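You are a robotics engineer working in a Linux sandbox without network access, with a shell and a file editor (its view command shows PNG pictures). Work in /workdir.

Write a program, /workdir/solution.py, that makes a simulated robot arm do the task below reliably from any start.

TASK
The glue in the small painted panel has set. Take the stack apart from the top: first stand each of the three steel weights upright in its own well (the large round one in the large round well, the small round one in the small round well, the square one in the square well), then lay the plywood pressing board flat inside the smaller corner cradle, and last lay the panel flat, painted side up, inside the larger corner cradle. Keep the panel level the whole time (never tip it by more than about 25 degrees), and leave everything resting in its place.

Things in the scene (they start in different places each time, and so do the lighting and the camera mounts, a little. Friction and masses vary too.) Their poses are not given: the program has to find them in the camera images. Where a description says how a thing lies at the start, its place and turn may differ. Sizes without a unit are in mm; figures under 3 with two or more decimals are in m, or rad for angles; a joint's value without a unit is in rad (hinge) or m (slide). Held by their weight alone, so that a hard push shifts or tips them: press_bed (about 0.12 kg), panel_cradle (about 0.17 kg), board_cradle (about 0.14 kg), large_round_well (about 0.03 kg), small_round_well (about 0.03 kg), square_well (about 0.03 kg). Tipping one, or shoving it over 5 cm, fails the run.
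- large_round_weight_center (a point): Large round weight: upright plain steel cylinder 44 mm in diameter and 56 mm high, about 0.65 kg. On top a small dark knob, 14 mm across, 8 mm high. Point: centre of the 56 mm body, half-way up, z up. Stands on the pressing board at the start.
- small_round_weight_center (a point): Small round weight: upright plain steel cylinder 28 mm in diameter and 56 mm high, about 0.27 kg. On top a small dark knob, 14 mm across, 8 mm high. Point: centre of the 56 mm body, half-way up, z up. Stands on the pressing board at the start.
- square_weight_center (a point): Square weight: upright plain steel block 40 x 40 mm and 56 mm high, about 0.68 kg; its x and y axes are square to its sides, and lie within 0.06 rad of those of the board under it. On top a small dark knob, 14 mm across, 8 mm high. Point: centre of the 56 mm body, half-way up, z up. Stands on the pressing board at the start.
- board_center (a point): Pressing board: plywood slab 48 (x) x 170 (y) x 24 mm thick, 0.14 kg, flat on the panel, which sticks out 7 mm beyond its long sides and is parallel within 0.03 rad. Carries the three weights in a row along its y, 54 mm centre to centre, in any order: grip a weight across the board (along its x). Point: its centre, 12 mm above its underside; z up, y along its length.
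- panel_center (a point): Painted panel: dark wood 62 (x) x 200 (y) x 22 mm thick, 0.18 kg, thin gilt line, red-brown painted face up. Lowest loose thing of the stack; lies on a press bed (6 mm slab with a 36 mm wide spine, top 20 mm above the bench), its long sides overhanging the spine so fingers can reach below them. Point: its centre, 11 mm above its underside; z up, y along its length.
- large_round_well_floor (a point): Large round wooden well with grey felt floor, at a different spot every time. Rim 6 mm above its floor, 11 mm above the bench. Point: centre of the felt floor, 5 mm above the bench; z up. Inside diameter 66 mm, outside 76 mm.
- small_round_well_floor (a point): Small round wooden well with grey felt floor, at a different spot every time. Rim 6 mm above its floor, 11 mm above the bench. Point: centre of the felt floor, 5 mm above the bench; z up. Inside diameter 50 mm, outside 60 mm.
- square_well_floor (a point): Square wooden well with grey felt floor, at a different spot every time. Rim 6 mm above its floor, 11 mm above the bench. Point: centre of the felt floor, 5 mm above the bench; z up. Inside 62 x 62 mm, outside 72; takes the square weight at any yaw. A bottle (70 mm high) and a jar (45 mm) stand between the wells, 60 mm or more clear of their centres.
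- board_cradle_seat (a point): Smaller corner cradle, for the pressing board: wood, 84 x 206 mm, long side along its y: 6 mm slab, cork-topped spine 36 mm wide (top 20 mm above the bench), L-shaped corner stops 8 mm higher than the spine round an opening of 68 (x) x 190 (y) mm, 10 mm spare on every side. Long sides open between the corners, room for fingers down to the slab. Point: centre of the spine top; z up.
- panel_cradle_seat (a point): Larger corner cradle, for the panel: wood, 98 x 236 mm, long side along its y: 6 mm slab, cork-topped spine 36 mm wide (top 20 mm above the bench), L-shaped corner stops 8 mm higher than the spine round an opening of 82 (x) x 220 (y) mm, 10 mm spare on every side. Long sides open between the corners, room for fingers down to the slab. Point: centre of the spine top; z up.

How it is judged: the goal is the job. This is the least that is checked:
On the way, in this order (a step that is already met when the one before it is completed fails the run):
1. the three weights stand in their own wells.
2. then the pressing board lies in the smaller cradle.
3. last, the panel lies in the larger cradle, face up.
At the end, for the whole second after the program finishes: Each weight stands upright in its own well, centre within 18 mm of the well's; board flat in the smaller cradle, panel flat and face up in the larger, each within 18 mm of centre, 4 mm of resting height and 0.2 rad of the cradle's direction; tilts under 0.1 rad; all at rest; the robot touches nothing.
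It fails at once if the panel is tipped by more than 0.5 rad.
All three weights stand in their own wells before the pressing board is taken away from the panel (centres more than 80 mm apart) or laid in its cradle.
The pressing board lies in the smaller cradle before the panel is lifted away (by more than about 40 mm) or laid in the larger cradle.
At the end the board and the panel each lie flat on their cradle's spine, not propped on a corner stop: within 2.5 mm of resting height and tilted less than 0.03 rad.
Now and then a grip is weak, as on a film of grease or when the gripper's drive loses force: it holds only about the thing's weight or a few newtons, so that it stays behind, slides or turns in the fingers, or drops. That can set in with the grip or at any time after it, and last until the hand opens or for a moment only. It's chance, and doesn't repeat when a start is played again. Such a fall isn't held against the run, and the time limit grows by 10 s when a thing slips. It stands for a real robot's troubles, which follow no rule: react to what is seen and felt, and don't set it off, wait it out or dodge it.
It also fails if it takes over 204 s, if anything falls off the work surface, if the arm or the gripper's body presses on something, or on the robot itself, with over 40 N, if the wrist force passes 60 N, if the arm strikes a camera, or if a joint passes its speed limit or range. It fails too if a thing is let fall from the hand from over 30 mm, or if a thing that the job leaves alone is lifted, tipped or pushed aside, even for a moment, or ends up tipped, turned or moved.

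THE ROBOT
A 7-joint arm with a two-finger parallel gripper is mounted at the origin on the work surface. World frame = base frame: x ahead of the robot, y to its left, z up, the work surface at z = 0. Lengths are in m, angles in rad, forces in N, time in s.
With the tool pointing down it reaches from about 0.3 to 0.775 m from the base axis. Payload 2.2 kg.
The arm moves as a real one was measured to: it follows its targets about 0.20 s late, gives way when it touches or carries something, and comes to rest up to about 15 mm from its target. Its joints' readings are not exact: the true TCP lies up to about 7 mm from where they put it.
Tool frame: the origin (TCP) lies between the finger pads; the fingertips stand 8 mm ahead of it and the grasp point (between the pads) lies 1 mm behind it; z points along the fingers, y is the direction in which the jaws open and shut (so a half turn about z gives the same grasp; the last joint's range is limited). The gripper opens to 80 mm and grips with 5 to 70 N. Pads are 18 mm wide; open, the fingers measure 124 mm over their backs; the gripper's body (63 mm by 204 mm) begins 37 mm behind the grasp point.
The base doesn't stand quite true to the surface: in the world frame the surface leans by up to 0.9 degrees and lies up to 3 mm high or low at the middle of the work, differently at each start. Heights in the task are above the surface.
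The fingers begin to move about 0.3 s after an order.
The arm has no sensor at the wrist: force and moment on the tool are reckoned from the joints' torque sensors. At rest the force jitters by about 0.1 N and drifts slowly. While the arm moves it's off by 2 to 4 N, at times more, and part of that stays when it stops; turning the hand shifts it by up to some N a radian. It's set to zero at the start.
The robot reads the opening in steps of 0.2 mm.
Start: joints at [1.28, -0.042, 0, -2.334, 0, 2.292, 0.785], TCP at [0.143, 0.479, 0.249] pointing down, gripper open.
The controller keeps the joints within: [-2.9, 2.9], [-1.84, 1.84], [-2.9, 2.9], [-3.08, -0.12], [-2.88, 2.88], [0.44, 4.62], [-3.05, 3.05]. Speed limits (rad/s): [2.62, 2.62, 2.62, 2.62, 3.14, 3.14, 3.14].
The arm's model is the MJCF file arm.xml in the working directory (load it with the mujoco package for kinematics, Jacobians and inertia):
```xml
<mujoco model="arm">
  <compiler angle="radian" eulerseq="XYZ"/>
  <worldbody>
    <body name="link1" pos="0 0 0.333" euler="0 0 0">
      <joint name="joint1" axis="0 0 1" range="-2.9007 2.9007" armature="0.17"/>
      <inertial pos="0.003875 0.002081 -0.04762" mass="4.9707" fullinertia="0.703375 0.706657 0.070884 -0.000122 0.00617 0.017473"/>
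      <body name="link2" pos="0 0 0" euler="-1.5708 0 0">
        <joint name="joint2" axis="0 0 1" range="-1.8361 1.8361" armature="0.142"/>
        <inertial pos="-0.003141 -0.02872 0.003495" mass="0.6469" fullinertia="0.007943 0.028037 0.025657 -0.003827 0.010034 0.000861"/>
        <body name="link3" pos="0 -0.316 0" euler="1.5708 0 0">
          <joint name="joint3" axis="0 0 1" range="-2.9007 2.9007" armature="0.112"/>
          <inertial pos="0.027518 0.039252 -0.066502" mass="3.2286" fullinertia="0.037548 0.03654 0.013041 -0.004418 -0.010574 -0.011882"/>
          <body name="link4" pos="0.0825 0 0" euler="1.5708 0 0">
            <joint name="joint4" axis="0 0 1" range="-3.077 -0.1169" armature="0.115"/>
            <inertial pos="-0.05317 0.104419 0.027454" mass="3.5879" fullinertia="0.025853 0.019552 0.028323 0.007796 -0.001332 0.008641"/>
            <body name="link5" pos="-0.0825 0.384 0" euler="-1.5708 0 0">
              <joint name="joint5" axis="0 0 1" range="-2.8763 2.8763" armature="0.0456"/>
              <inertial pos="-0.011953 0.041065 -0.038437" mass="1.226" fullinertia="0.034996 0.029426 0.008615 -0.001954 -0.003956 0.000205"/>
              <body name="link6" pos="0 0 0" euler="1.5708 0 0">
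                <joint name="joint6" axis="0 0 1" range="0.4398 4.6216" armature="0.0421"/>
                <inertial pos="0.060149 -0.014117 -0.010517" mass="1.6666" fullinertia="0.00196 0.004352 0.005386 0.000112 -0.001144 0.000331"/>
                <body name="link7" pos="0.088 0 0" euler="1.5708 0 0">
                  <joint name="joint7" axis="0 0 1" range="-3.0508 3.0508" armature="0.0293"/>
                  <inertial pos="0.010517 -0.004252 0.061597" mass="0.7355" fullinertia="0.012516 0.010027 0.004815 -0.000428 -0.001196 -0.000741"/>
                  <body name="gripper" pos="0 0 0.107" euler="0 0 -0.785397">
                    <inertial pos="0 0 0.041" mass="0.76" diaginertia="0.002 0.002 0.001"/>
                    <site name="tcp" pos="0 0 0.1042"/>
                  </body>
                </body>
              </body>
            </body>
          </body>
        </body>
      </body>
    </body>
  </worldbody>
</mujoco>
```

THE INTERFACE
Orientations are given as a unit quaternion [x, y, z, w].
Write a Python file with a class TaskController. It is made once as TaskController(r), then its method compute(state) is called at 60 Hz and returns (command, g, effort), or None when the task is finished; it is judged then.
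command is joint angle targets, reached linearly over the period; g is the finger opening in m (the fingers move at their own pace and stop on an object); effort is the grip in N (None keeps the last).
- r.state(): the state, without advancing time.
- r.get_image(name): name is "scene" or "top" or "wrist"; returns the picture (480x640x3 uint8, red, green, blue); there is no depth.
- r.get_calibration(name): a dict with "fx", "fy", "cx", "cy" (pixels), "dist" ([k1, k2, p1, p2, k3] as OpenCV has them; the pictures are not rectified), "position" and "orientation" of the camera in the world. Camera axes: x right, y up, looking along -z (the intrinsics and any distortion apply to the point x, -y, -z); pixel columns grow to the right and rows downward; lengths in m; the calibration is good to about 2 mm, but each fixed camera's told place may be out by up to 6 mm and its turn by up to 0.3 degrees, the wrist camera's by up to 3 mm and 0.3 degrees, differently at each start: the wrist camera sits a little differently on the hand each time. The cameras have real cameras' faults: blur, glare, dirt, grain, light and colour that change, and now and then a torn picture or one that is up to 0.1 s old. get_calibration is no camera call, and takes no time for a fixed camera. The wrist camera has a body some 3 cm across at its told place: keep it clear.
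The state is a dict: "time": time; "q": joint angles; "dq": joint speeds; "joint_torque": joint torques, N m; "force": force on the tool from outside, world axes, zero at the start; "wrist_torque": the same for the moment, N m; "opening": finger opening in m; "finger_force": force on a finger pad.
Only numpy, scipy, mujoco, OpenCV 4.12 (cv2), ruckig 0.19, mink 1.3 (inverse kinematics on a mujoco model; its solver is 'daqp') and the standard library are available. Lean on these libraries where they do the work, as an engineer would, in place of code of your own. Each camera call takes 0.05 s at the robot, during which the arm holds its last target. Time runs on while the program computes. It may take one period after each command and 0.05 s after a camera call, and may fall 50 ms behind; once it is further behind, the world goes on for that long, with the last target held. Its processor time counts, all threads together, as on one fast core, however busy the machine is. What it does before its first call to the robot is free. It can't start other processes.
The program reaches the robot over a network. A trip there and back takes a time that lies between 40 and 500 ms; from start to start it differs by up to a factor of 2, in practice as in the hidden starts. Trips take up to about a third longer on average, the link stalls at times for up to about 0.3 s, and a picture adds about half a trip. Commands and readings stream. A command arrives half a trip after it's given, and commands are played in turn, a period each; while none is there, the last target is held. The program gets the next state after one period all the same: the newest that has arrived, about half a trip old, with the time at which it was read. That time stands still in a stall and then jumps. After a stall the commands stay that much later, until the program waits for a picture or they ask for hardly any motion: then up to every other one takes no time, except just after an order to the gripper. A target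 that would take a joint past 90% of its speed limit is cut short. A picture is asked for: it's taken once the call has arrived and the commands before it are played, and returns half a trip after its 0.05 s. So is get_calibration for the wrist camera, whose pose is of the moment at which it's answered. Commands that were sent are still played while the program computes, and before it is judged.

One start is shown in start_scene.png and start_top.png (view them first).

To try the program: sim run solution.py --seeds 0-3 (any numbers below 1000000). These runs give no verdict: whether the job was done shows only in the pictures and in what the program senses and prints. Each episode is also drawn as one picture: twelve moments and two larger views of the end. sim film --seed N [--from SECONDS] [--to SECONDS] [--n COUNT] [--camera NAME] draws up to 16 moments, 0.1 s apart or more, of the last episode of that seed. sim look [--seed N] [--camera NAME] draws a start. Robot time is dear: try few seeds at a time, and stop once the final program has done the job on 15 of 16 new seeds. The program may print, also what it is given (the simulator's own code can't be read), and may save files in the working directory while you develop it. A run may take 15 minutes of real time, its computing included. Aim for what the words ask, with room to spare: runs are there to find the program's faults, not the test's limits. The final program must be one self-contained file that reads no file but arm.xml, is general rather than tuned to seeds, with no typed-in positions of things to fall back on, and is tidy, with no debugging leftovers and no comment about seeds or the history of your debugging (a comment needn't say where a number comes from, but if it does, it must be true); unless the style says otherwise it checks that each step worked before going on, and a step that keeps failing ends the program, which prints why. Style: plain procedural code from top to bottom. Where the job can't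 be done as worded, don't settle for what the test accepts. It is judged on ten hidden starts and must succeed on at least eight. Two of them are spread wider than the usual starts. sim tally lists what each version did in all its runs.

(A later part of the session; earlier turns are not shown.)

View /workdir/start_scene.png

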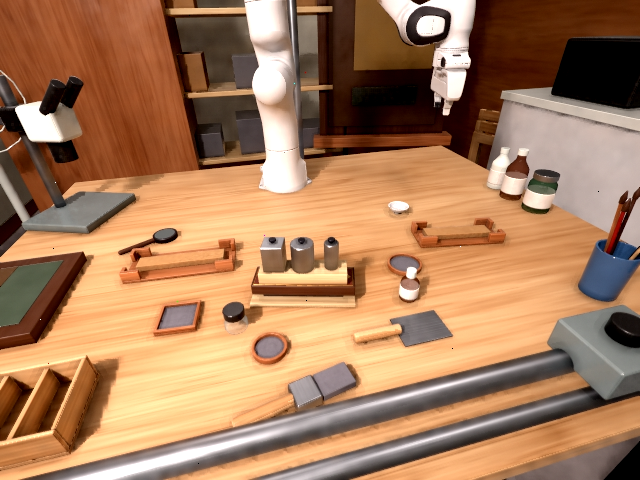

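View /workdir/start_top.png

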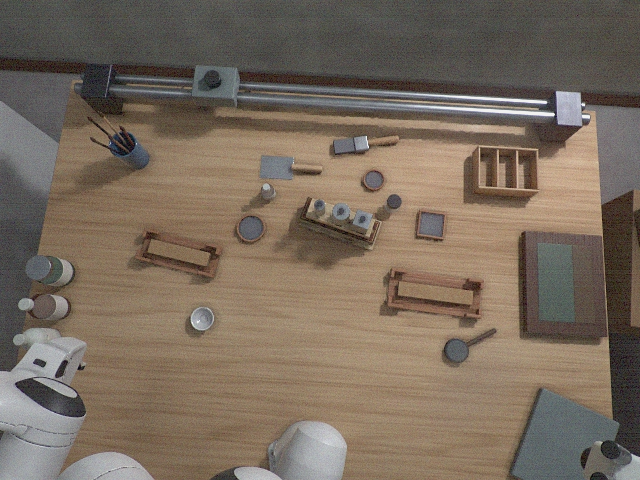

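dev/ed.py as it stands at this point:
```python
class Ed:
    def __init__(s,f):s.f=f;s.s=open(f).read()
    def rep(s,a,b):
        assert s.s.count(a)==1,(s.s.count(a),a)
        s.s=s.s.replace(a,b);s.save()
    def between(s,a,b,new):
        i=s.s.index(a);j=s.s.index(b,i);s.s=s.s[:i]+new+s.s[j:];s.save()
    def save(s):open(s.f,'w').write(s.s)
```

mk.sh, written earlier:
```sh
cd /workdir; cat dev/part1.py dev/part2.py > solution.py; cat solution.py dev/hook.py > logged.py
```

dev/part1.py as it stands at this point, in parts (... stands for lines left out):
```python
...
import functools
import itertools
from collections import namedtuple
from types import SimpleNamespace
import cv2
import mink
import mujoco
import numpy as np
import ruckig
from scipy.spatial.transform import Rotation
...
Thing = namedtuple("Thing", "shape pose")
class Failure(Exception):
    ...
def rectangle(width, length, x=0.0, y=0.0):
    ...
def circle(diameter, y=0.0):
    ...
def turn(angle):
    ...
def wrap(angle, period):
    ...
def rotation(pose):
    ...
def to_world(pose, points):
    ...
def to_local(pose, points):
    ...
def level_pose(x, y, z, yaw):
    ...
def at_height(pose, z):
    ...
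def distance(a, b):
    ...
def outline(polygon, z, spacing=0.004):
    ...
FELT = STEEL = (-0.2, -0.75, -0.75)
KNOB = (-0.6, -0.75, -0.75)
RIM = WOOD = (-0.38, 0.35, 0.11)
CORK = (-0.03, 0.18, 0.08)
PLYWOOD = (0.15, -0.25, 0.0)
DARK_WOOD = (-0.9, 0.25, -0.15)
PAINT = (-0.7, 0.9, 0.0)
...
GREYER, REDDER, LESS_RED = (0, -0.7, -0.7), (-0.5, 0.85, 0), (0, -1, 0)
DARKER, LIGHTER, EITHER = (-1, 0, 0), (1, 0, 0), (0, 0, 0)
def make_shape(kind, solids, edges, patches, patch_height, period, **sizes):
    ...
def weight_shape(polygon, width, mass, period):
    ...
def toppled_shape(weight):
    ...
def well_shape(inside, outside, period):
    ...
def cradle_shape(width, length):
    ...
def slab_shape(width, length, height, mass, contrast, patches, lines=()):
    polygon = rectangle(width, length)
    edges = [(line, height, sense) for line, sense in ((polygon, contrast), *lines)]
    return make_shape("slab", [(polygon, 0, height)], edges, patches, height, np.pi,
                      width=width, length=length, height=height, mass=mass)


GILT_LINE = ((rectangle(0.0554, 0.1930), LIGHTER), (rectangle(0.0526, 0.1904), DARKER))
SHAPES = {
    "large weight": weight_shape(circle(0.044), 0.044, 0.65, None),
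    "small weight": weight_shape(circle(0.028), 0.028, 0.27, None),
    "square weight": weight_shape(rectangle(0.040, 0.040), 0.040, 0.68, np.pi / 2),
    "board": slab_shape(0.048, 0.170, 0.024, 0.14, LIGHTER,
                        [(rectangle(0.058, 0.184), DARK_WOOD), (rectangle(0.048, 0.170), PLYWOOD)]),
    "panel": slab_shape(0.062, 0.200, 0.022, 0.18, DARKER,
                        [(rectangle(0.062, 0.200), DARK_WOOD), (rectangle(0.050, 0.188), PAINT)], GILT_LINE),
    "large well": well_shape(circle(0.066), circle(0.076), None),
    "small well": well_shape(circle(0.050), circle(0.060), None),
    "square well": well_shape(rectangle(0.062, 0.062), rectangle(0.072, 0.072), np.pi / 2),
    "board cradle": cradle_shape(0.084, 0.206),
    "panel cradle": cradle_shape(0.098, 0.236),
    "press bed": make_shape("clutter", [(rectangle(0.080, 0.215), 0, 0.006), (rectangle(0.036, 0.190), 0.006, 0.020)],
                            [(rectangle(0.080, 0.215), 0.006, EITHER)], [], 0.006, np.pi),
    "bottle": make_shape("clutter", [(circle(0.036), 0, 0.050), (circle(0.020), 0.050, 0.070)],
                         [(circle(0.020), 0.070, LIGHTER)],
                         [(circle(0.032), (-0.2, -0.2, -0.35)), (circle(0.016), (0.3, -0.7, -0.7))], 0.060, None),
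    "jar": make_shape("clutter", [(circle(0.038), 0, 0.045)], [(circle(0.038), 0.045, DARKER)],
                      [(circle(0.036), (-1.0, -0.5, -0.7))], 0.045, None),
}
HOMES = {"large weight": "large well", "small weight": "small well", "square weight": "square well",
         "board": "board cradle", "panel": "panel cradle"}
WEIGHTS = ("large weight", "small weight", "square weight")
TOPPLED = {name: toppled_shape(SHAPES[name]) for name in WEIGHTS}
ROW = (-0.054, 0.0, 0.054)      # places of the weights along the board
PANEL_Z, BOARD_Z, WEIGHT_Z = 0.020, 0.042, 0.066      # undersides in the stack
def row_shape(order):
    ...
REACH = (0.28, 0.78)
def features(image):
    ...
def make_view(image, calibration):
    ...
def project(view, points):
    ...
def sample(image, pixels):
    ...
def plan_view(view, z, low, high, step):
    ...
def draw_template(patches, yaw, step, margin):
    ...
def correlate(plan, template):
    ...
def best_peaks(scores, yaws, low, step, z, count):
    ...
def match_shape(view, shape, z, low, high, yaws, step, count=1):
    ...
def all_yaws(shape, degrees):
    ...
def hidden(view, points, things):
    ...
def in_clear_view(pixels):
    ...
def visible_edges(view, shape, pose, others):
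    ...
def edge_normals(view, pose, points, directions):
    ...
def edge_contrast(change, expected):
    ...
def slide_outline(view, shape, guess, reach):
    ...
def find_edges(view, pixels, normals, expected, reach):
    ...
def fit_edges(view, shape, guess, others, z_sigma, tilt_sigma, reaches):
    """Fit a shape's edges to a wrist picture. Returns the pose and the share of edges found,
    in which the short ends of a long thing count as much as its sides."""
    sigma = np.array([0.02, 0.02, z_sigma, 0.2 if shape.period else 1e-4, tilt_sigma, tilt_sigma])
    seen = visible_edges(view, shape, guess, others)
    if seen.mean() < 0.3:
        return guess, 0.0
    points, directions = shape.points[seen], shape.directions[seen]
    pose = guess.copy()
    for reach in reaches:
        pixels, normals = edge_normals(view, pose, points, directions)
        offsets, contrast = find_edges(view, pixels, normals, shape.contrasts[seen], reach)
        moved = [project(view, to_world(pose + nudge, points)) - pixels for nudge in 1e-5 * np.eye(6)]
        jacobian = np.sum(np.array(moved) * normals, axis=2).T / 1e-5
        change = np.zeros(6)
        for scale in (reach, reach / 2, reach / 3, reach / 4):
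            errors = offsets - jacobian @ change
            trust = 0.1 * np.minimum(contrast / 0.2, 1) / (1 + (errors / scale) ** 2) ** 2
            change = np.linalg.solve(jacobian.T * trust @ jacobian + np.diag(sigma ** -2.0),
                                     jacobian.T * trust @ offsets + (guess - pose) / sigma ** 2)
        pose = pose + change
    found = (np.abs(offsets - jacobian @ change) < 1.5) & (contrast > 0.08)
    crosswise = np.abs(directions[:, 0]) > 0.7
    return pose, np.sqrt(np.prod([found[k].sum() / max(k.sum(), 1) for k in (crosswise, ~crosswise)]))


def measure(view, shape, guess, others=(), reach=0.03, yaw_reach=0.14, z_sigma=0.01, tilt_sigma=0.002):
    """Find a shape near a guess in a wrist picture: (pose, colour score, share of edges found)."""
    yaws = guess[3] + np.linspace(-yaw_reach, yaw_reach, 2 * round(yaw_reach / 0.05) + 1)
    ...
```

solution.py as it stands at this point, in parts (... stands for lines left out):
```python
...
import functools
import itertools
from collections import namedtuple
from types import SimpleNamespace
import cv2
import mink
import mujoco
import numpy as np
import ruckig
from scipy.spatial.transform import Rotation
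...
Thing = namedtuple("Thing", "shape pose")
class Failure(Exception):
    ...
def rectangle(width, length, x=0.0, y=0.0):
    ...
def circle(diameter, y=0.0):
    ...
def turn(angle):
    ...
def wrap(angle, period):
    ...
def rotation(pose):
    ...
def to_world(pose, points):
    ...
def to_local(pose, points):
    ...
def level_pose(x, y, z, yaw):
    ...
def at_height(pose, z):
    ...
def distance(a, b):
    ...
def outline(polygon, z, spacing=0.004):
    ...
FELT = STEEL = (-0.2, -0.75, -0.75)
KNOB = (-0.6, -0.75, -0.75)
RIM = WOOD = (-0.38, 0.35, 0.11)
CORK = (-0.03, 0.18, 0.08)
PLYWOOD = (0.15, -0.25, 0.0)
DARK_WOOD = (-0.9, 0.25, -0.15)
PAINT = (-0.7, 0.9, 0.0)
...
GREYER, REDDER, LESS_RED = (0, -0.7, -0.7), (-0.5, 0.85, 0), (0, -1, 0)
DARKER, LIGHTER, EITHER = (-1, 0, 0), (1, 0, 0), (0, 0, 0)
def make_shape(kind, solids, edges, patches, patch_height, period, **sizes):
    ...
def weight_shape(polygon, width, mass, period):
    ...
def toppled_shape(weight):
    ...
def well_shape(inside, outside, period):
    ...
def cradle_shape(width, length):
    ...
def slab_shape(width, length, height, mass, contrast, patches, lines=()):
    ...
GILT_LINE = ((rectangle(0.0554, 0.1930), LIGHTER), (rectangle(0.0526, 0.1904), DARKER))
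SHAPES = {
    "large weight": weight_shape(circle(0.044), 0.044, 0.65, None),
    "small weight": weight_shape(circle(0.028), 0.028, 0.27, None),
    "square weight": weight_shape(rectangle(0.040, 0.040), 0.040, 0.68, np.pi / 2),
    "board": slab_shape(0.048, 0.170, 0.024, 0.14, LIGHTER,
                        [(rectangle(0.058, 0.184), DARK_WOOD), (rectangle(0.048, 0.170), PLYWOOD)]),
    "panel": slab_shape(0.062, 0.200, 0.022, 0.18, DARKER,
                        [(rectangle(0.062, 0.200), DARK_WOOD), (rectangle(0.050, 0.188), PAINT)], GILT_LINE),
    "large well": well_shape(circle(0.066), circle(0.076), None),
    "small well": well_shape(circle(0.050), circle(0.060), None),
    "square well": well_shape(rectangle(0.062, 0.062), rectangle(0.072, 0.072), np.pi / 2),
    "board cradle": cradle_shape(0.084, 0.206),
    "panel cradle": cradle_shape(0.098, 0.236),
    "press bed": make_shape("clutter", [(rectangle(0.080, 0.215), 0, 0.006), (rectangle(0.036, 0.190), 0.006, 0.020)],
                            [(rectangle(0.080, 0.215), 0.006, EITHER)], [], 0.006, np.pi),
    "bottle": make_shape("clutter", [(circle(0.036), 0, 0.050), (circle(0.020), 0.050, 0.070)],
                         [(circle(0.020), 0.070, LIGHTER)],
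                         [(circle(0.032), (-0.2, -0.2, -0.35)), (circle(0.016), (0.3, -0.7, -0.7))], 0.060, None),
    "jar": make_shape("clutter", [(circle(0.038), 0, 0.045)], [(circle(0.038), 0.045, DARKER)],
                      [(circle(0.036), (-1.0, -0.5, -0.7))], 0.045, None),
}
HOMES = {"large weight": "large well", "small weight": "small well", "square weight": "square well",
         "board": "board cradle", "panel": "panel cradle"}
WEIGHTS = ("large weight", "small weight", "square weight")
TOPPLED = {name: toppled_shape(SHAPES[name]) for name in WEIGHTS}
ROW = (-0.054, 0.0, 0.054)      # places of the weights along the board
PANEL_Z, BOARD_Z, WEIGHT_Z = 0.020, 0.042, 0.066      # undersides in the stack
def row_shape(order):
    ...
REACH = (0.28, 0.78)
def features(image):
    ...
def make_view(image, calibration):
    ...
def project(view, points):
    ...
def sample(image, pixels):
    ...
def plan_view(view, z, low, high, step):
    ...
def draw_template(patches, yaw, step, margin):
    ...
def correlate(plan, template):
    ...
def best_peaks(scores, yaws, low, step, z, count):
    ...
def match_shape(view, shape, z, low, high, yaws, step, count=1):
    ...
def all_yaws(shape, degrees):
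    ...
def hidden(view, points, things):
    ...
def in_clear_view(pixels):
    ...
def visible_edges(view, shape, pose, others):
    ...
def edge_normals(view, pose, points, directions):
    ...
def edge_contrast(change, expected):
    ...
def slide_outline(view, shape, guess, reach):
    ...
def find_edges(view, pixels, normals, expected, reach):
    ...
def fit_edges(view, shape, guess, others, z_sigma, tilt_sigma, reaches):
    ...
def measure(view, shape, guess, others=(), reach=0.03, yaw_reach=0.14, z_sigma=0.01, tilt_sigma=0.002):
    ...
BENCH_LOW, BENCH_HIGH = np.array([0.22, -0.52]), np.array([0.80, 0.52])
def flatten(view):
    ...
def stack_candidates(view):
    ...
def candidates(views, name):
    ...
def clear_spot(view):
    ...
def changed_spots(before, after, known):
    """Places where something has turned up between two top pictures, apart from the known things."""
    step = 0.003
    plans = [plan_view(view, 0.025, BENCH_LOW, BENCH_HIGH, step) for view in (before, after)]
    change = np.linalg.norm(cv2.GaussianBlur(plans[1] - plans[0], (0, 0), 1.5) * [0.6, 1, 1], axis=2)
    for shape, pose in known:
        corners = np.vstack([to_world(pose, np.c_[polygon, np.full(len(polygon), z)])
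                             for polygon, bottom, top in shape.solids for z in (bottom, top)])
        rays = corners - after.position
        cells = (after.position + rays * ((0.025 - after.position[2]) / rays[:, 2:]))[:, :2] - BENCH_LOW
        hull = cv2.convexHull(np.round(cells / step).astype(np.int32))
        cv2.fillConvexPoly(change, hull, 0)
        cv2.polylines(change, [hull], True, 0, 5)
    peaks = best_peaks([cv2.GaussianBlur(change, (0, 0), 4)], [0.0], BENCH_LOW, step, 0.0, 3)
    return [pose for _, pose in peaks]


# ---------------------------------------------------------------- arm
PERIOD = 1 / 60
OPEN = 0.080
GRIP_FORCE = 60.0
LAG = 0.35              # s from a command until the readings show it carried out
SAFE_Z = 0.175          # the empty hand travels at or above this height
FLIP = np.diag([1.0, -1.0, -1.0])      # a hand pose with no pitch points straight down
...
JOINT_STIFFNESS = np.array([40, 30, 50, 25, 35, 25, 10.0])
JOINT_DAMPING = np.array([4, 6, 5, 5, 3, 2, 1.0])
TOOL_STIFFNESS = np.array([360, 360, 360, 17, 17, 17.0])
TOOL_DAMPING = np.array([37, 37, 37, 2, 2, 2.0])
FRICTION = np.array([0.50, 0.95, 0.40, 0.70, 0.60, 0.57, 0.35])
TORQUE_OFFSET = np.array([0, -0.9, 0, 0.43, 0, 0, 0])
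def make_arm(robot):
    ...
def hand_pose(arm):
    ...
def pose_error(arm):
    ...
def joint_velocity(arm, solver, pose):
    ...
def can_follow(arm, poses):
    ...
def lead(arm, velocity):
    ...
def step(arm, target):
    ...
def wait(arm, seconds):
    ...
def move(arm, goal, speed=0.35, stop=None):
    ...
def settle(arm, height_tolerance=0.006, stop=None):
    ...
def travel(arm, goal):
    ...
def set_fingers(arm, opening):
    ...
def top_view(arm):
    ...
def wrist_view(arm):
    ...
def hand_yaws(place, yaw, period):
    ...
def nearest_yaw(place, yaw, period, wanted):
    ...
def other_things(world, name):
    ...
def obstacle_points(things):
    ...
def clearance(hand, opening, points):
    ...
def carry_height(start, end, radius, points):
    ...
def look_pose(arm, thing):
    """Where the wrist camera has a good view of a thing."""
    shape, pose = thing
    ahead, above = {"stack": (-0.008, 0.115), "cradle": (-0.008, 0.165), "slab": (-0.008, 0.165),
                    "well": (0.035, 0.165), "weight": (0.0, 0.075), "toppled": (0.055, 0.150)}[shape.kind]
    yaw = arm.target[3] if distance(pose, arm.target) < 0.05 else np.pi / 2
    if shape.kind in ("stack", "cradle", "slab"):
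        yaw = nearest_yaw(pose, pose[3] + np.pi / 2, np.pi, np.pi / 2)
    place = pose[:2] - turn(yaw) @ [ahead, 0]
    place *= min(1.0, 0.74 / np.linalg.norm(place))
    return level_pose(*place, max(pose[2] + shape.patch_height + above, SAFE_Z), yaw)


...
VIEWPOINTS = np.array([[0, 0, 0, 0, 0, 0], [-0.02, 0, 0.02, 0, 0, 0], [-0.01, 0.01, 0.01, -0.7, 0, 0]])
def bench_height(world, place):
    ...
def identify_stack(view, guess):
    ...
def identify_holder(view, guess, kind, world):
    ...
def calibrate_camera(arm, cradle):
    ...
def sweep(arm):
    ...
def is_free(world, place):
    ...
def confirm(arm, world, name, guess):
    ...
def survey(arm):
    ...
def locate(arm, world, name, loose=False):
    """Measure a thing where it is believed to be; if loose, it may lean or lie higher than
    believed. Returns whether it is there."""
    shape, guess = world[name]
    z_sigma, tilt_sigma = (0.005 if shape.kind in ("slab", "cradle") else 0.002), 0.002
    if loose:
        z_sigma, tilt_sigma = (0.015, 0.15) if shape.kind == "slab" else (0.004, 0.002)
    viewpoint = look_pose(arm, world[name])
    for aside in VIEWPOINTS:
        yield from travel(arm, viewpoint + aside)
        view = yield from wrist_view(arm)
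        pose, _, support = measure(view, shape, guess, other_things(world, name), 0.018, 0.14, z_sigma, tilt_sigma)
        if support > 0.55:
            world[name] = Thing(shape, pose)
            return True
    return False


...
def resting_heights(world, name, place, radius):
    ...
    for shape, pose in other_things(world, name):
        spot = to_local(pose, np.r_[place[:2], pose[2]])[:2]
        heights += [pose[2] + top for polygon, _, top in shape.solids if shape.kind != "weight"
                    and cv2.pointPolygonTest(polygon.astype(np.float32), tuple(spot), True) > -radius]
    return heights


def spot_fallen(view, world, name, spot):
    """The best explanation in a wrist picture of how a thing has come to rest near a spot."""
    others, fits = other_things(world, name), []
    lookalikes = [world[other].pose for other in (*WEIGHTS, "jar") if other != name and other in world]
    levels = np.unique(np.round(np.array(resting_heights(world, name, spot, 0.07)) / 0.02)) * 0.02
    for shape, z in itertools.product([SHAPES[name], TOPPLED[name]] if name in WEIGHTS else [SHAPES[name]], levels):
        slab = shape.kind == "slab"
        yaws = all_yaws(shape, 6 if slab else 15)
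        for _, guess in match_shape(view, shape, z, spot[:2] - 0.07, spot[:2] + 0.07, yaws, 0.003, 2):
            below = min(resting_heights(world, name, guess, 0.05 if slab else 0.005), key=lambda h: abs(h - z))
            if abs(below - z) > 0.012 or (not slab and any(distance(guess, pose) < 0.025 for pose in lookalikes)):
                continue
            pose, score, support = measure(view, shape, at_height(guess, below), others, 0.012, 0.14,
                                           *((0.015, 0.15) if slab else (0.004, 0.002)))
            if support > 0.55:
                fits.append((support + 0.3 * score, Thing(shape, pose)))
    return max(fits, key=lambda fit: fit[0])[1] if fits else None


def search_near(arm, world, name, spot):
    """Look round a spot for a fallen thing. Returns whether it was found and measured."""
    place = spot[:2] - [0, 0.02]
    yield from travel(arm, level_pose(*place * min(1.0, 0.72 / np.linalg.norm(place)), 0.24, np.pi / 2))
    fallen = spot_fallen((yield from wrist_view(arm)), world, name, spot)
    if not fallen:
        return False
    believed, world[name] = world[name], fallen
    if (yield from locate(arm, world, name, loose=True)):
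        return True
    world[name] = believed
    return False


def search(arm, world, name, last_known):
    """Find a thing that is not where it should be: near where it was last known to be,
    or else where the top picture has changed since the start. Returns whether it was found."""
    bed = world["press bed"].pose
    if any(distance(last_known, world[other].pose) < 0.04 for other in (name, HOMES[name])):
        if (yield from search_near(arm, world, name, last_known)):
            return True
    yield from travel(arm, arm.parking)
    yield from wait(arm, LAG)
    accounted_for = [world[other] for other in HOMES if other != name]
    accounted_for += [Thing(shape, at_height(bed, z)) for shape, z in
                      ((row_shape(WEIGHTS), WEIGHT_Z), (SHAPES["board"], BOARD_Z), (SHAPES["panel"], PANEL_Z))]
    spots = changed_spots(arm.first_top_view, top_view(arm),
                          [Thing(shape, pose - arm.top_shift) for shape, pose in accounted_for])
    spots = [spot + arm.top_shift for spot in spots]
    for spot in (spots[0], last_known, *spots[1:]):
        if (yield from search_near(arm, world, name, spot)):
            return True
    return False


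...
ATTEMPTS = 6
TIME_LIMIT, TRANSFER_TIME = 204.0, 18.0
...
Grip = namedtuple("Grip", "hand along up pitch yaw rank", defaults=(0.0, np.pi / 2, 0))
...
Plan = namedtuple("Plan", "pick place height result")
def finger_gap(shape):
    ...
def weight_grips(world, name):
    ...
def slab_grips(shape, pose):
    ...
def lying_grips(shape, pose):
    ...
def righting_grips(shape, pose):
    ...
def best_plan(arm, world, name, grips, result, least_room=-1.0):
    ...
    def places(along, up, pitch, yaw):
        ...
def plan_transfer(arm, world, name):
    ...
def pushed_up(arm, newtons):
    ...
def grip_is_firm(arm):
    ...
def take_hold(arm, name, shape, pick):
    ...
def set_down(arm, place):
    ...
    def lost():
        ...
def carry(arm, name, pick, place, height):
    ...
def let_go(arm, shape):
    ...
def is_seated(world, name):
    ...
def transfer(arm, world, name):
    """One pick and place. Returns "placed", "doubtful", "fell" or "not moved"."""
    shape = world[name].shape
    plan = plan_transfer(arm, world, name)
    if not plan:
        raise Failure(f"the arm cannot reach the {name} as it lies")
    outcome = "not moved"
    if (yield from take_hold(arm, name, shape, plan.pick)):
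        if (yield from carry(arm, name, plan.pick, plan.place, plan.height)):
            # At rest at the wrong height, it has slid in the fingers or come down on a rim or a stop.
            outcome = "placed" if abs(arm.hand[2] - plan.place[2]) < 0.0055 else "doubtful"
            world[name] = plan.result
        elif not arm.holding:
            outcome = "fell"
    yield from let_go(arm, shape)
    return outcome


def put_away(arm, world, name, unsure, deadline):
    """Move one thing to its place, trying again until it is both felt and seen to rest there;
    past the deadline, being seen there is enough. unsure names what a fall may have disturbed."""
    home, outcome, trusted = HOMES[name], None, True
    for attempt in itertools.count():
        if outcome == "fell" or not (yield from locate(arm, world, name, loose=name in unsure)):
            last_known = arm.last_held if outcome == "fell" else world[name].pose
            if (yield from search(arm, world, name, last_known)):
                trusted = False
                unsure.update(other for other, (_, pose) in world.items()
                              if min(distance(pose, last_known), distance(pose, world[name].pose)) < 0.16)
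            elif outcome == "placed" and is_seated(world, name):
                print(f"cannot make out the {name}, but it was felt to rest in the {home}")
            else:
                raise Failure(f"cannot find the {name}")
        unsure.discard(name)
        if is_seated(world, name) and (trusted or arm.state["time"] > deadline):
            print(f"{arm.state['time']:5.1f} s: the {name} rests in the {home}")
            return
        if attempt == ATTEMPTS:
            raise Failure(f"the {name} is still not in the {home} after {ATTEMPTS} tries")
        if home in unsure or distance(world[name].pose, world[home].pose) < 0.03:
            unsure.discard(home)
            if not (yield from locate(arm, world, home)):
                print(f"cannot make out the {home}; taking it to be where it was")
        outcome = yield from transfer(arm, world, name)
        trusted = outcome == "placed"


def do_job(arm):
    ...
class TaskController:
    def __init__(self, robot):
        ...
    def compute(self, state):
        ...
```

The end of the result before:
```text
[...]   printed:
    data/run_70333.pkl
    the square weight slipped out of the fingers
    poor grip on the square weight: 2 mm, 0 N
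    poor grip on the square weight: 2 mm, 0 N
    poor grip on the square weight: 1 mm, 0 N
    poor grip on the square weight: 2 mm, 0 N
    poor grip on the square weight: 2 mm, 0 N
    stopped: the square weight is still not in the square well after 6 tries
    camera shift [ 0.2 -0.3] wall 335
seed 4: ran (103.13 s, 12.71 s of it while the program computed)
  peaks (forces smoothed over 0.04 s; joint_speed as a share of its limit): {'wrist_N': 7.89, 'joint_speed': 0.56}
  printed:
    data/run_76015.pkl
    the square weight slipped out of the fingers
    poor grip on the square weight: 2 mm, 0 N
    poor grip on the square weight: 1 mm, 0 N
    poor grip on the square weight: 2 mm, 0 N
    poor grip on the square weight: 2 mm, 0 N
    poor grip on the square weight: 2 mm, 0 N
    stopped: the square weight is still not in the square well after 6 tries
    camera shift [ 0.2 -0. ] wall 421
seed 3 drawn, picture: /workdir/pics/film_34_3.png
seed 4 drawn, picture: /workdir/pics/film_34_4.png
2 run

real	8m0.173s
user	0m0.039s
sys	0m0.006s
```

```bash
cd /workdir; cp data/run_70333.pkl data/run_d3.pkl; cp data/run_76015.pkl data/run_d4.pkl; python dev/show.py d3 20 62 | cut -c1-260; cp pics/m.png pics/w.png; python dev/show.py d4 20 62| cut -c1-260; python - <<'E'
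import sys;sys.path[:0]=['.','dev']
import pickle,numpy as np
for f in('d3','d4'):
    T=np.array(pickle.load(open(f'data/run_{f}.pkl','rb'))['ticks']);d=np.diff(T[:,-1]);print(f,'median',np.median(d),'small sum',d[d<.3].sum(),'big',[(round(t),round(x)) for t,x in zip(T[1:,0][d>2],d[d>2])])
    print([round(np.median(d[i:i+300])*1e3) for i in range(0,len(d),300)])
E
```

View /workdir/pics/w.png

View /workdir/pics/m.png

```text
 5  22.7 square well    [ 690.5 -193.1    1.4 -507.6   -0.    -0. ] d [ 5.5 -3.1 -1.  16. ] 0.85 0.87 0.74/0.50 0.49/0.27 0.85/0.87
 6  25.6 small well     [719.3  91.3   2.2  -0.   -0.   -0. ] d [ 7.3 -0.7  0.1 -0. ] 0.85 0.92 0.55/0.32 0.85/0.92 0.52/0.29
 7  27.8 large well     [662.3 195.4  -0.1  -0.   -0.    0. ] d [ 7.3  1.4 -1.9 -0. ] 0.85 0.92 0.85/0.92 0.55/0.39 0.73/0.41
 8  30.2 square weight  [447.7 142.7  66.  -75.8   0.   -0. ] d [ 0.1  0.8 -1.  18.8] 0.74 1.00 
 9  41.0 top square weight [ 683.6 -185.     2.6 2633.8    0.    -0. ] d [-2.9  1.8  0.2 15.8] 0.65 0.71 0.62/0.38 0.15/0.00 0.65/0.39 0.65/0.71 0.39/0.00 0.66/0.63
10  44.1 top square weight [ 683.9 -187.     2.5 2633.7    0.    -0. ] d [ 0.3 -2.  -0.1 -0. ] 0.66 0.65 
11  45.3 square well    [ 689.9 -194.1    2.2 -511.9   -0.    -0. ] d [-0.6 -1.1  0.8 -4.3] 0.82 0.91 
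12  53.8 top square weight [ 696.9 -194.6    2.9 2636.9    0.    -0. ] d [13.  -7.6  0.4  3.2] 0.66 0.66 
13  55.6 square well    [ 690.1 -194.3    1.6 -512.    -0.    -0. ] d [ 0.2 -0.1 -0.6 -0.1] 0.82 0.87 
30.2 take_hold ['square weight', array([ 447.7,  142.7,  105. , 1495. ,    0. ,    0. ])] hand [ 447.   140.2  200.7 1573.5   -0.2   -0.7]
34.2 carry ['square weight', array([ 447.7,  142.7,  105. , 1495. ,    0. ,    0. ]), array([ 688.1, -192.4,   45.4, 1063.2,    0. ,    0. ])] hand [ 447.7  142.2  105.3 1497.3    1.1    2.7]
38.4 let_go [] hand [ 687.8 -192.   192.2 1066.5    1.     2.9]
45.3 take_hold ['square weight', array([ 683.9, -187. ,   30.5, 1062.9,    0. ,    0. ])] hand [ 689.5 -225.6  174.3 1575.8   -1.7    3.6]
50.3 let_go [] hand [ 684.4 -187.4   31.3 1061.3   -0.9    3.4]
55.6 take_hold ['square weight', array([ 696.9, -194.6,   30.9, 1066.1,    0. ,    0. ])] hand [ 689.3 -228.1  176.8 1574.2   -4.3   -2.1]
60.9 let_go [] hand [ 697.5 -194.4   31.9 1064.4   -5.     4.4]
 5  20.8 square well    [ 588.5 -218.5    4.7  201.     0.     0.1] d [ 11.5  -7.5  -1.2 -60.8] 0.84 0.85 0.75/0.51 0.52/0.29 0.84/0.85
 6  23.1 small well     [586.2 -56.6   4.    0.    0.    0. ] d [12.2 -4.6 -2.   0. ] 0.83 0.78 0.53/0.29 0.83/0.78 0.50/0.30
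 7  25.5 large well     [699.7 147.    2.8   0.    0.    0. ] d [14.7 -2.  -2.6  0. ] 0.80 0.88 0.80/0.88 0.60/0.42 0.68/0.49
 8  28.3 square weight  [ 473.8   76.7   73.7 -106.4    0.     0.1] d [-0.3  1.5  1.2 29.5] 0.66 0.92 
 9  38.3 top square weight [  590.4  -221.4     5.1 -1368.7     0.      0. ] d [  0.8  -3.3  -0.7 -59.7] 0.67 0.66 0.64/0.22 0.28/0.47 0.68/0.38 0.67/0.66 0.45/0.00 0.67/0.59
10  40.2 top square weight [  590.8  -224.      1.4 -1370.8     0.      0. ] d [ 0.4 -2.6 -3.7 -2.1] 0.67 0.52 
11  41.6 top square weight [  590.   -224.3     4.6 -1372.      0.     -0. ] d [-0.4 -2.8 -0.5 -3.4] 0.68 0.50 
12  43.7 top square weight [  593.3  -221.2     1.  -1375.1    -0.      0. ] d [ 2.9  0.2 -4.2 -6.4] 0.67 0.65 
13  45.1 square well    [ 588.8 -218.2    3.5  197.5    0.     0.1] d [ 0.3  0.4 -1.2 -3.5] 0.83 0.95 
14  53.8 top square weight [  592.8  -226.7    -0.8 -1370.     -0.      0. ] d [-0.4 -5.5 -1.8  5. ] 0.68 0.63 
15  56.3 square well    [ 588.6 -218.1    3.5  200.2    0.     0.1] d [-0.2  0.1 -0.   2.6] 0.83 0.92 
28.3 take_hold ['square weight', array([ 473.8,   76.7,  112.7, 1464.4,    0. ,    0. ])] hand [ 473.3   75.4  206.2 1569.4   -0.    -0.8]
31.9 carry ['square weight', array([ 473.8,   76.7,  112.7, 1464.4,    0. ,    0. ]), array([ 586.2, -217.7,   48.7, 1771.8,    0. ,    0. ])] hand [ 473.9   76.3  112.3 1466.4   -0.2    2.2]
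35.7 let_go [] hand [ 585.7 -217.2  202.2 1772.5   -0.5    0.9]
45.1 take_hold ['square weight', array([ 593.3, -221.2,   29. ,  195.7,    0. ,    0. ])] hand [ 567.8 -243.8  178.   875.7   -2.2   -1.3]
50.3 let_go [] hand [ 593.9 -221.1   29.6  194.3    1.5    4.5]
56.3 take_hold ['square weight', array([ 592.8, -226.7,   27.2,  200.8,    0. ,    0. ])] hand [ 588.9 -252.3  178.  1574.9   -2.9   -2. ]
d3 median 0.0432124137878418 small sum 245.23751759529114 big [(9, 7), (11, 8), (14, 5), (17, 4), (20, 3), (23, 4), (26, 2), (28, 2), (30, 3), (41, 9), (43, 3), (44, 3), (45, 3), (54, 3), (56, 3), (66, 2), (71, 4), (75, 2), (77, 2), (85, 2), (87, 2)]
[39, 20, 27, 46, 75, 69, 56, 56, 45, 44, 45, 34, 38, 36, 28]
d4 median 0.03973889350891113 small sum 257.9258716106415 big [(7, 5), (9, 71), (12, 3), (15, 4), (18, 5), (19, 2), (21, 5), (23, 3), (26, 3), (28, 3), (38, 4), (40, 5), (42, 2), (44, 3), (45, 4), (54, 4), (56, 3), (66, 2), (68, 3), (78, 2), (80, 3), (92, 2)]
[16, 25, 20, 25, 47, 90, 66, 44, 55, 38, 44, 51, 37, 39, 39, 28, 44]
```

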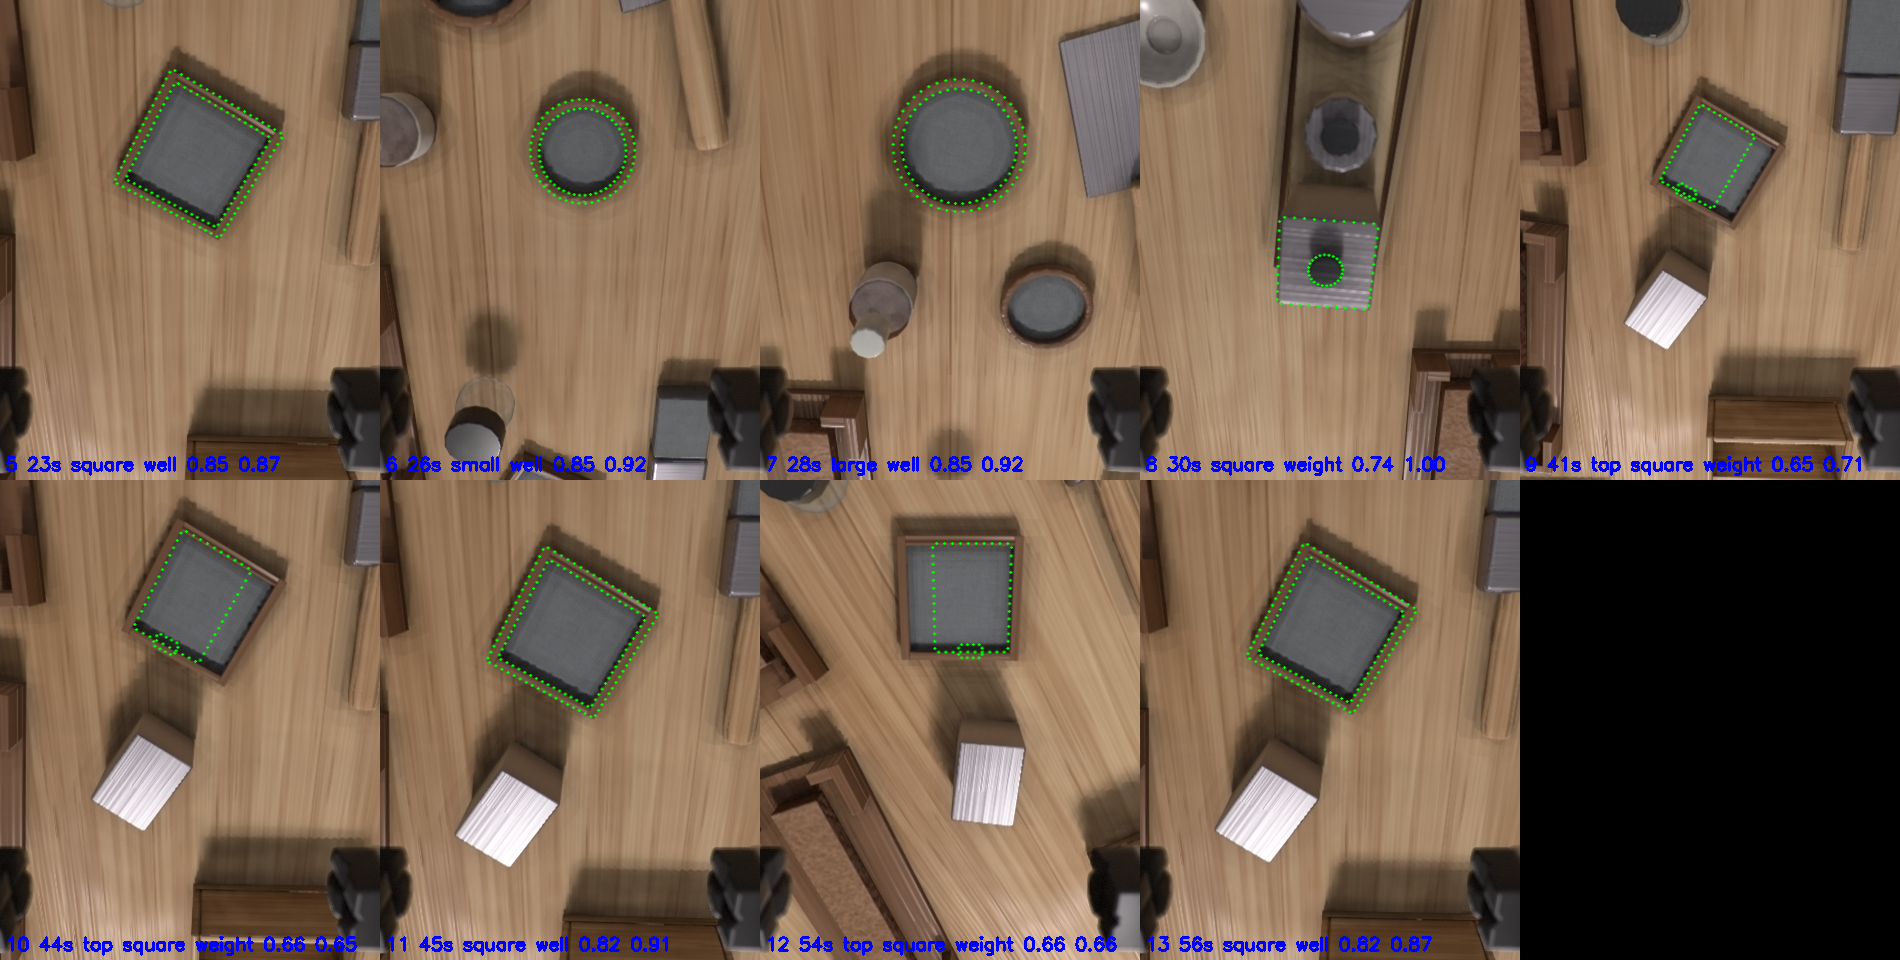

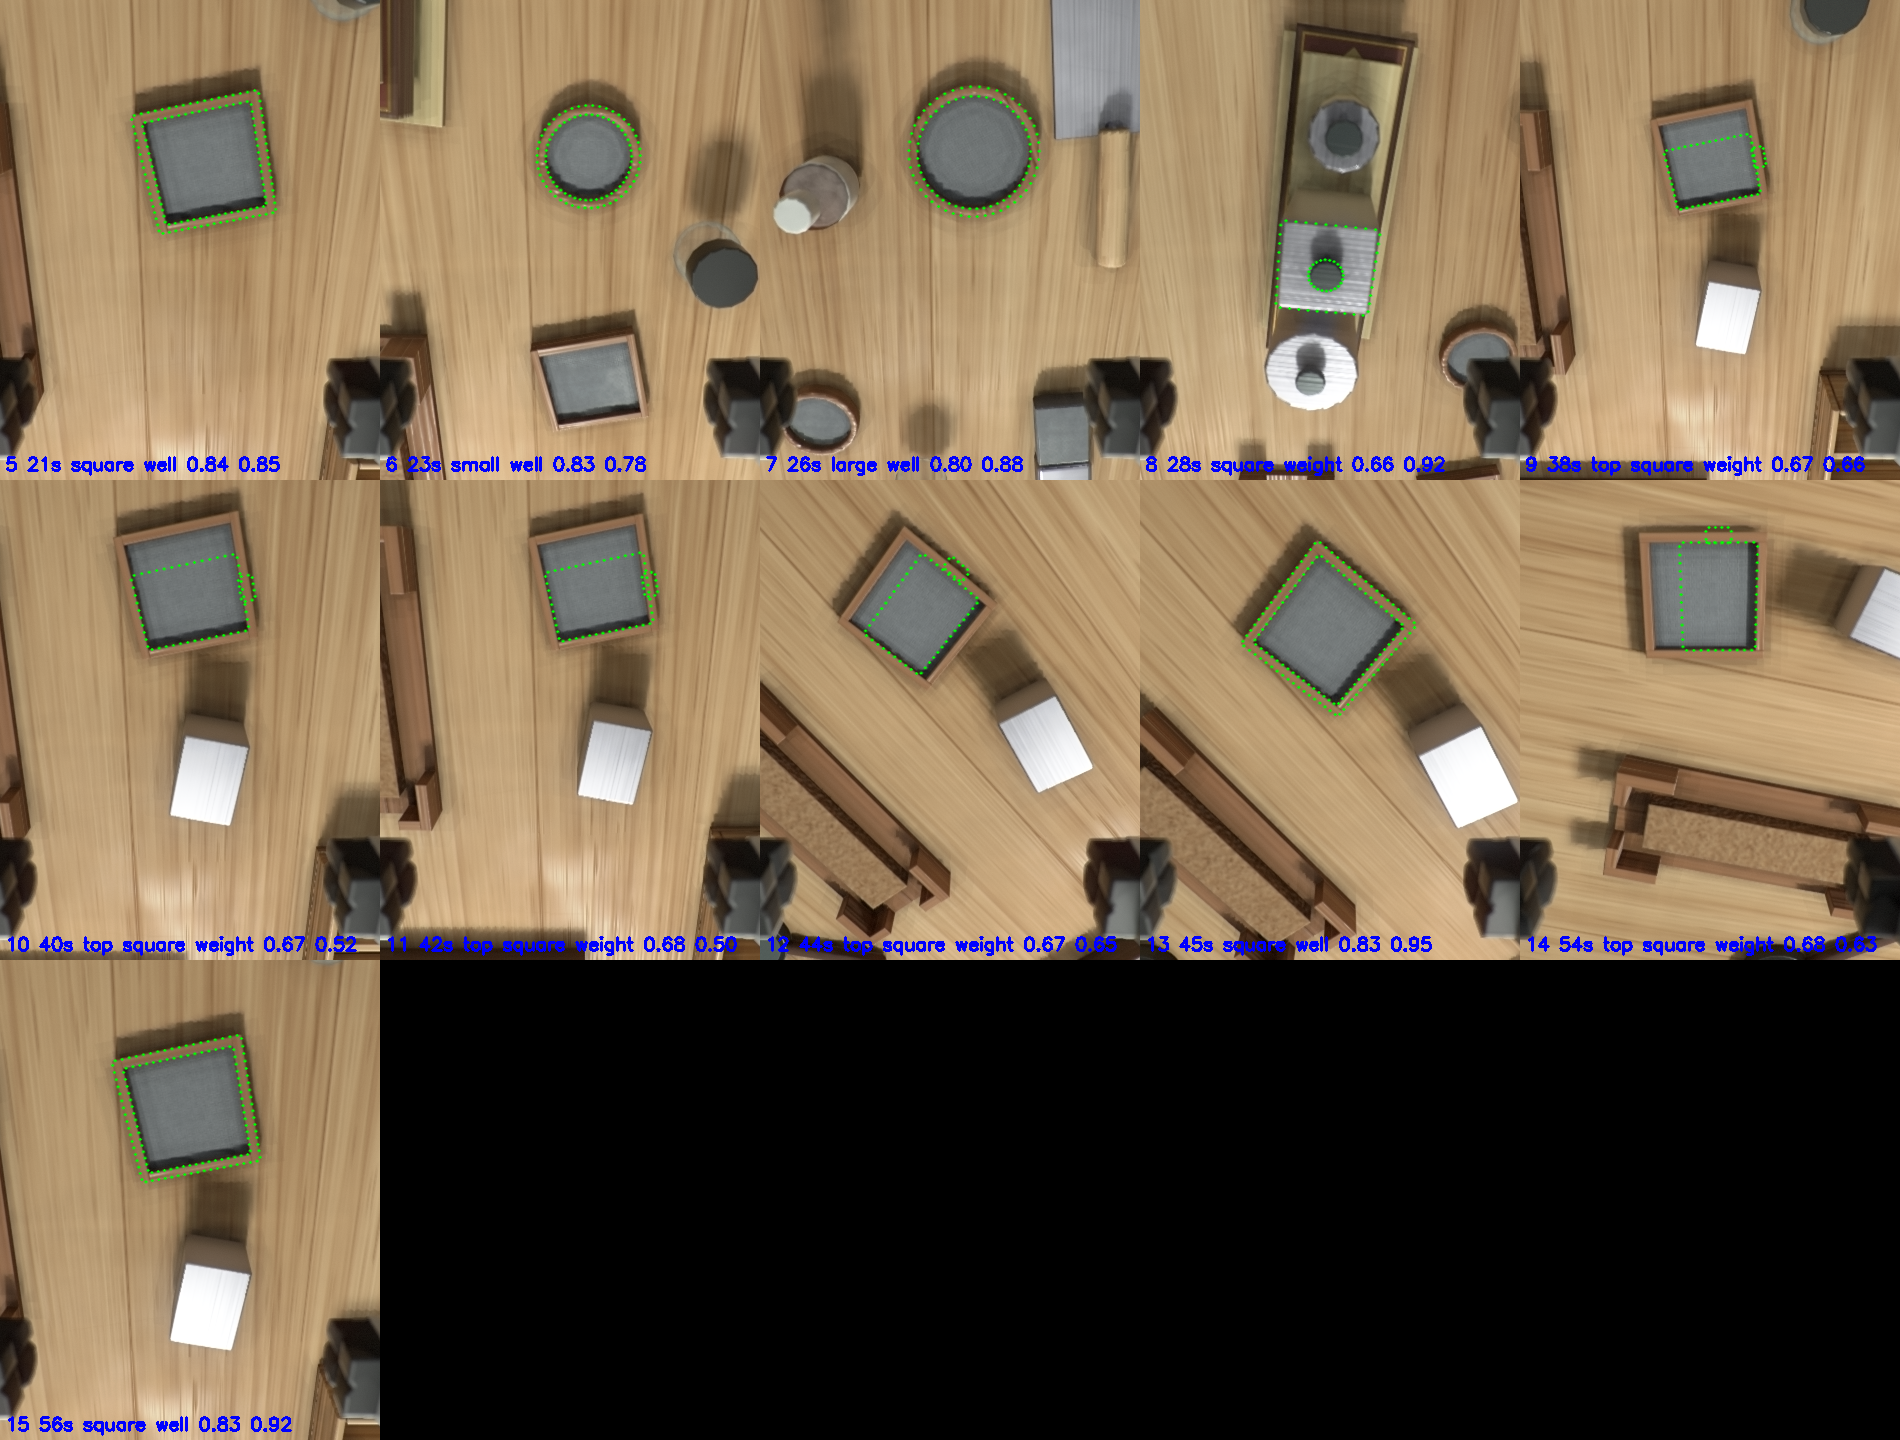

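```bash
cd /workdir; python - <<'E'
import sys;sys.path.insert(0,'dev')
from ed import Ed
e=Ed('dev/part1.py')
e.rep('''    crosswise = np.abs(directions[:, 0]) > 0.7
    return pose, np.sqrt(np.prod([found[k].sum() / max(k.sum(), 1) for k in (crosswise, ~crosswise)]))
''','''    crosswise = np.abs(directions[:, 0]) > 0.7
    support = np.sqrt(np.prod([found[k].sum() / max(k.sum(), 1) for k in (crosswise, ~crosswise)]))
    if shape.kind == "toppled":      # three sides of its outline also fit the felt of an empty well
        sides = [directions[:, 1] * sign > 0.7 for sign in (-1, 1)]
        support *= min(1.0, *(found[k].mean() / 0.5 for k in sides if k.any()), 1.0)
    return pose, support
''')
e.rep("min(1.0, *(found[k].mean() / 0.5 for k in sides if k.any()), 1.0)","min([1.0] + [found[k].mean() / 0.5 for k in sides if k.any()])")
e=Ed('dev/part2.py')
e.rep('"toppled": (0.055, 0.150)','"toppled": (0.068, 0.165)')
e.rep('''        pose, _, support = measure(view, shape, guess, other_things(world, name), 0.018, 0.14, z_sigma, tilt_sigma)
''','''        ends = (0.0, np.pi) if shape.kind == "toppled" else (0.0,)      # which end has the knob
        fits = [measure(view, shape, guess + [0, 0, 0, end, 0, 0], other_things(world, name),
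                        0.018, 0.14, z_sigma, tilt_sigma) for end in ends]
        pose, _, support = max(fits, key=lambda fit: fit[1] + fit[2])
''')
e.rep("def spot_fallen(view, world, name, spot):","def spot_fallen(view, world, name, spot, ruled_out):")
e.rep('''if other != name and other in world]
''','''if other != name and other in world]
    lookalikes += ruled_out
''')
e.rep("or (not slab and any(distance(guess, pose) < 0.025 for pose in lookalikes)):","or (not slab and any(distance(guess, pose) < 0.025 for pose in lookalikes)):")
e.rep("def search_near(arm, world, name, spot):","def search_near(arm, world, name, spot, ruled_out):")
e.rep("wrist_view(arm)), world, name, spot)","wrist_view(arm)), world, name, spot, ruled_out)")
e.between("def search(","    yield from travel(arm, arm.parking)",'''def search(arm, world, name, last_known, ruled_out):
    """Find a thing that is not where it should be: near where it was last known to be,
    or where the top picture has changed since the start. Returns whether it was found."""
    bed = world["press bed"].pose
    stayed_behind = distance(last_known, world[name].pose) < 0.015
    if stayed_behind and (yield from search_near(arm, world, name, last_known, ruled_out)):
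        return True
''')
e.rep('''    spots = [spot + arm.top_shift for spot in spots]
    for spot in (spots[0], last_known, *spots[1:]):
        if (yield from search_near(arm, world, name, spot)):
''','''    spots = [spot + arm.top_shift for spot in spots]
    for spot in (*spots[:1], last_known, *spots[1:]):
        if (yield from search_near(arm, world, name, spot, ruled_out)):
''')
e.rep('''    return [pose for _, pose in peaks]


# ---------------------------------------------------------------- arm''','''    return [pose for score, pose in peaks if score > 0.15]


# ---------------------------------------------------------------- arm''')
e.rep('''Returns "placed", "doubtful", "fell" or "not moved".''','''Returns "placed", "doubtful", "fell", "missed" or "not moved".''')
e.rep('''            outcome = "fell"
''','''            outcome = "fell"
    elif arm.state["opening"] < 0.009:
        outcome = "missed"
''')
e.between('''    home, outcome, trusted''','''                trusted = False''','''    home, outcome, trusted, ruled_out = HOMES[name], None, True, []
    for attempt in itertools.count():
        last_known = arm.last_held if outcome == "fell" else world[name].pose
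        if outcome == "missed":
            ruled_out.append(last_known)
        if outcome in ("fell", "missed") or not (yield from locate(arm, world, name, loose=name in unsure)):
            if (yield from search(arm, world, name, last_known, ruled_out)):
''')
E
sh dev/mk.sh
cat > dev/t5.py <<'E'
import sys;sys.path[:0]=['.','dev']
import solution;from solution import *;import pickle,time
np.set_printoptions(precision=3,suppress=True,linewidth=200)
bp=solution.best_peaks
for f,n in (('d1','large weight'),('d2','small weight'),('d3','square weight'),('d4','square weight')):
    D=pickle.load(open(f'data/run_{f}.pkl','rb'));ev=[e for e in D['ev'] if e[1]=='locate' and e[2][1]==n]
    W=ev[0][2][0];W={k:Thing(SHAPES[k],t.pose) for k,t in W.items()}
    tops=[v for v in D['views'] if v[1]['fx']>450]
    if len(tops)>1:
        def bp2(*a):
            r=bp(*a);print('   diff',[(round(s,2),p[:2]) for s,p in r]);return r
        solution.best_peaks=bp2;bed=W['press bed'].pose
        known=[W[o] for o in HOMES if o!=n]+[Thing(s,at_height(bed,z)) for s,z in ((row_shape(WEIGHTS),WEIGHT_Z),(SHAPES['board'],BOARD_Z),(SHAPES['panel'],PANEL_Z))]
        changed_spots(*[flatten(make_view(*t[:2])) for t in tops[:2]],[Thing(s,p-[.01,-.01,0,0,0,0]) for s,p in known]);solution.best_peaks=bp
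    i=[m[0] for m in D['meas'] if m[1].startswith('top')][0];v=make_view(*D['views'][i][:2])
    for spot in {'d1':[(.64,-.19)],'d2':[(.52,.12)],'d3':[(.68,-.19),(.66,-.27)],'d4':[(.59,-.22),(.6,-.32)]}[f]:
        t=time.time();r=spot_fallen(v,W,n,level_pose(*spot,0,0),[]);print(f,spot,r and (r.shape.kind,r.pose),'%.1f'%(time.time()-t))
E
OMP_NUM_THREADS=1 python dev/t5.py
```

```text
   diff [(0.46, array([ 0.529, -0.133])), (0.15, array([ 0.511, -0.091])), (0.14, array([ 0.412, -0.256]))]
d1 (0.64, -0.19) None 1.8
   diff [(0.43, array([0.502, 0.137])), (0.1, array([0.505, 0.092])), (0.08, array([0.499, 0.182]))]
d2 (0.52, 0.12) ('toppled', array([ 0.518,  0.12 ,  0.006,  0.26 , -0.   , -0.   ])) 0.6
d3 (0.68, -0.19) None 2.0
d3 (0.66, -0.27) ('toppled', array([ 0.651, -0.302, -0.001, -0.61 ,  0.   , -0.   ])) 2.4
d4 (0.59, -0.22) None 2.0
d4 (0.6, -0.32) ('toppled', array([ 0.601, -0.333,  0.003, -0.198,  0.   , -0.   ])) 1.7
```

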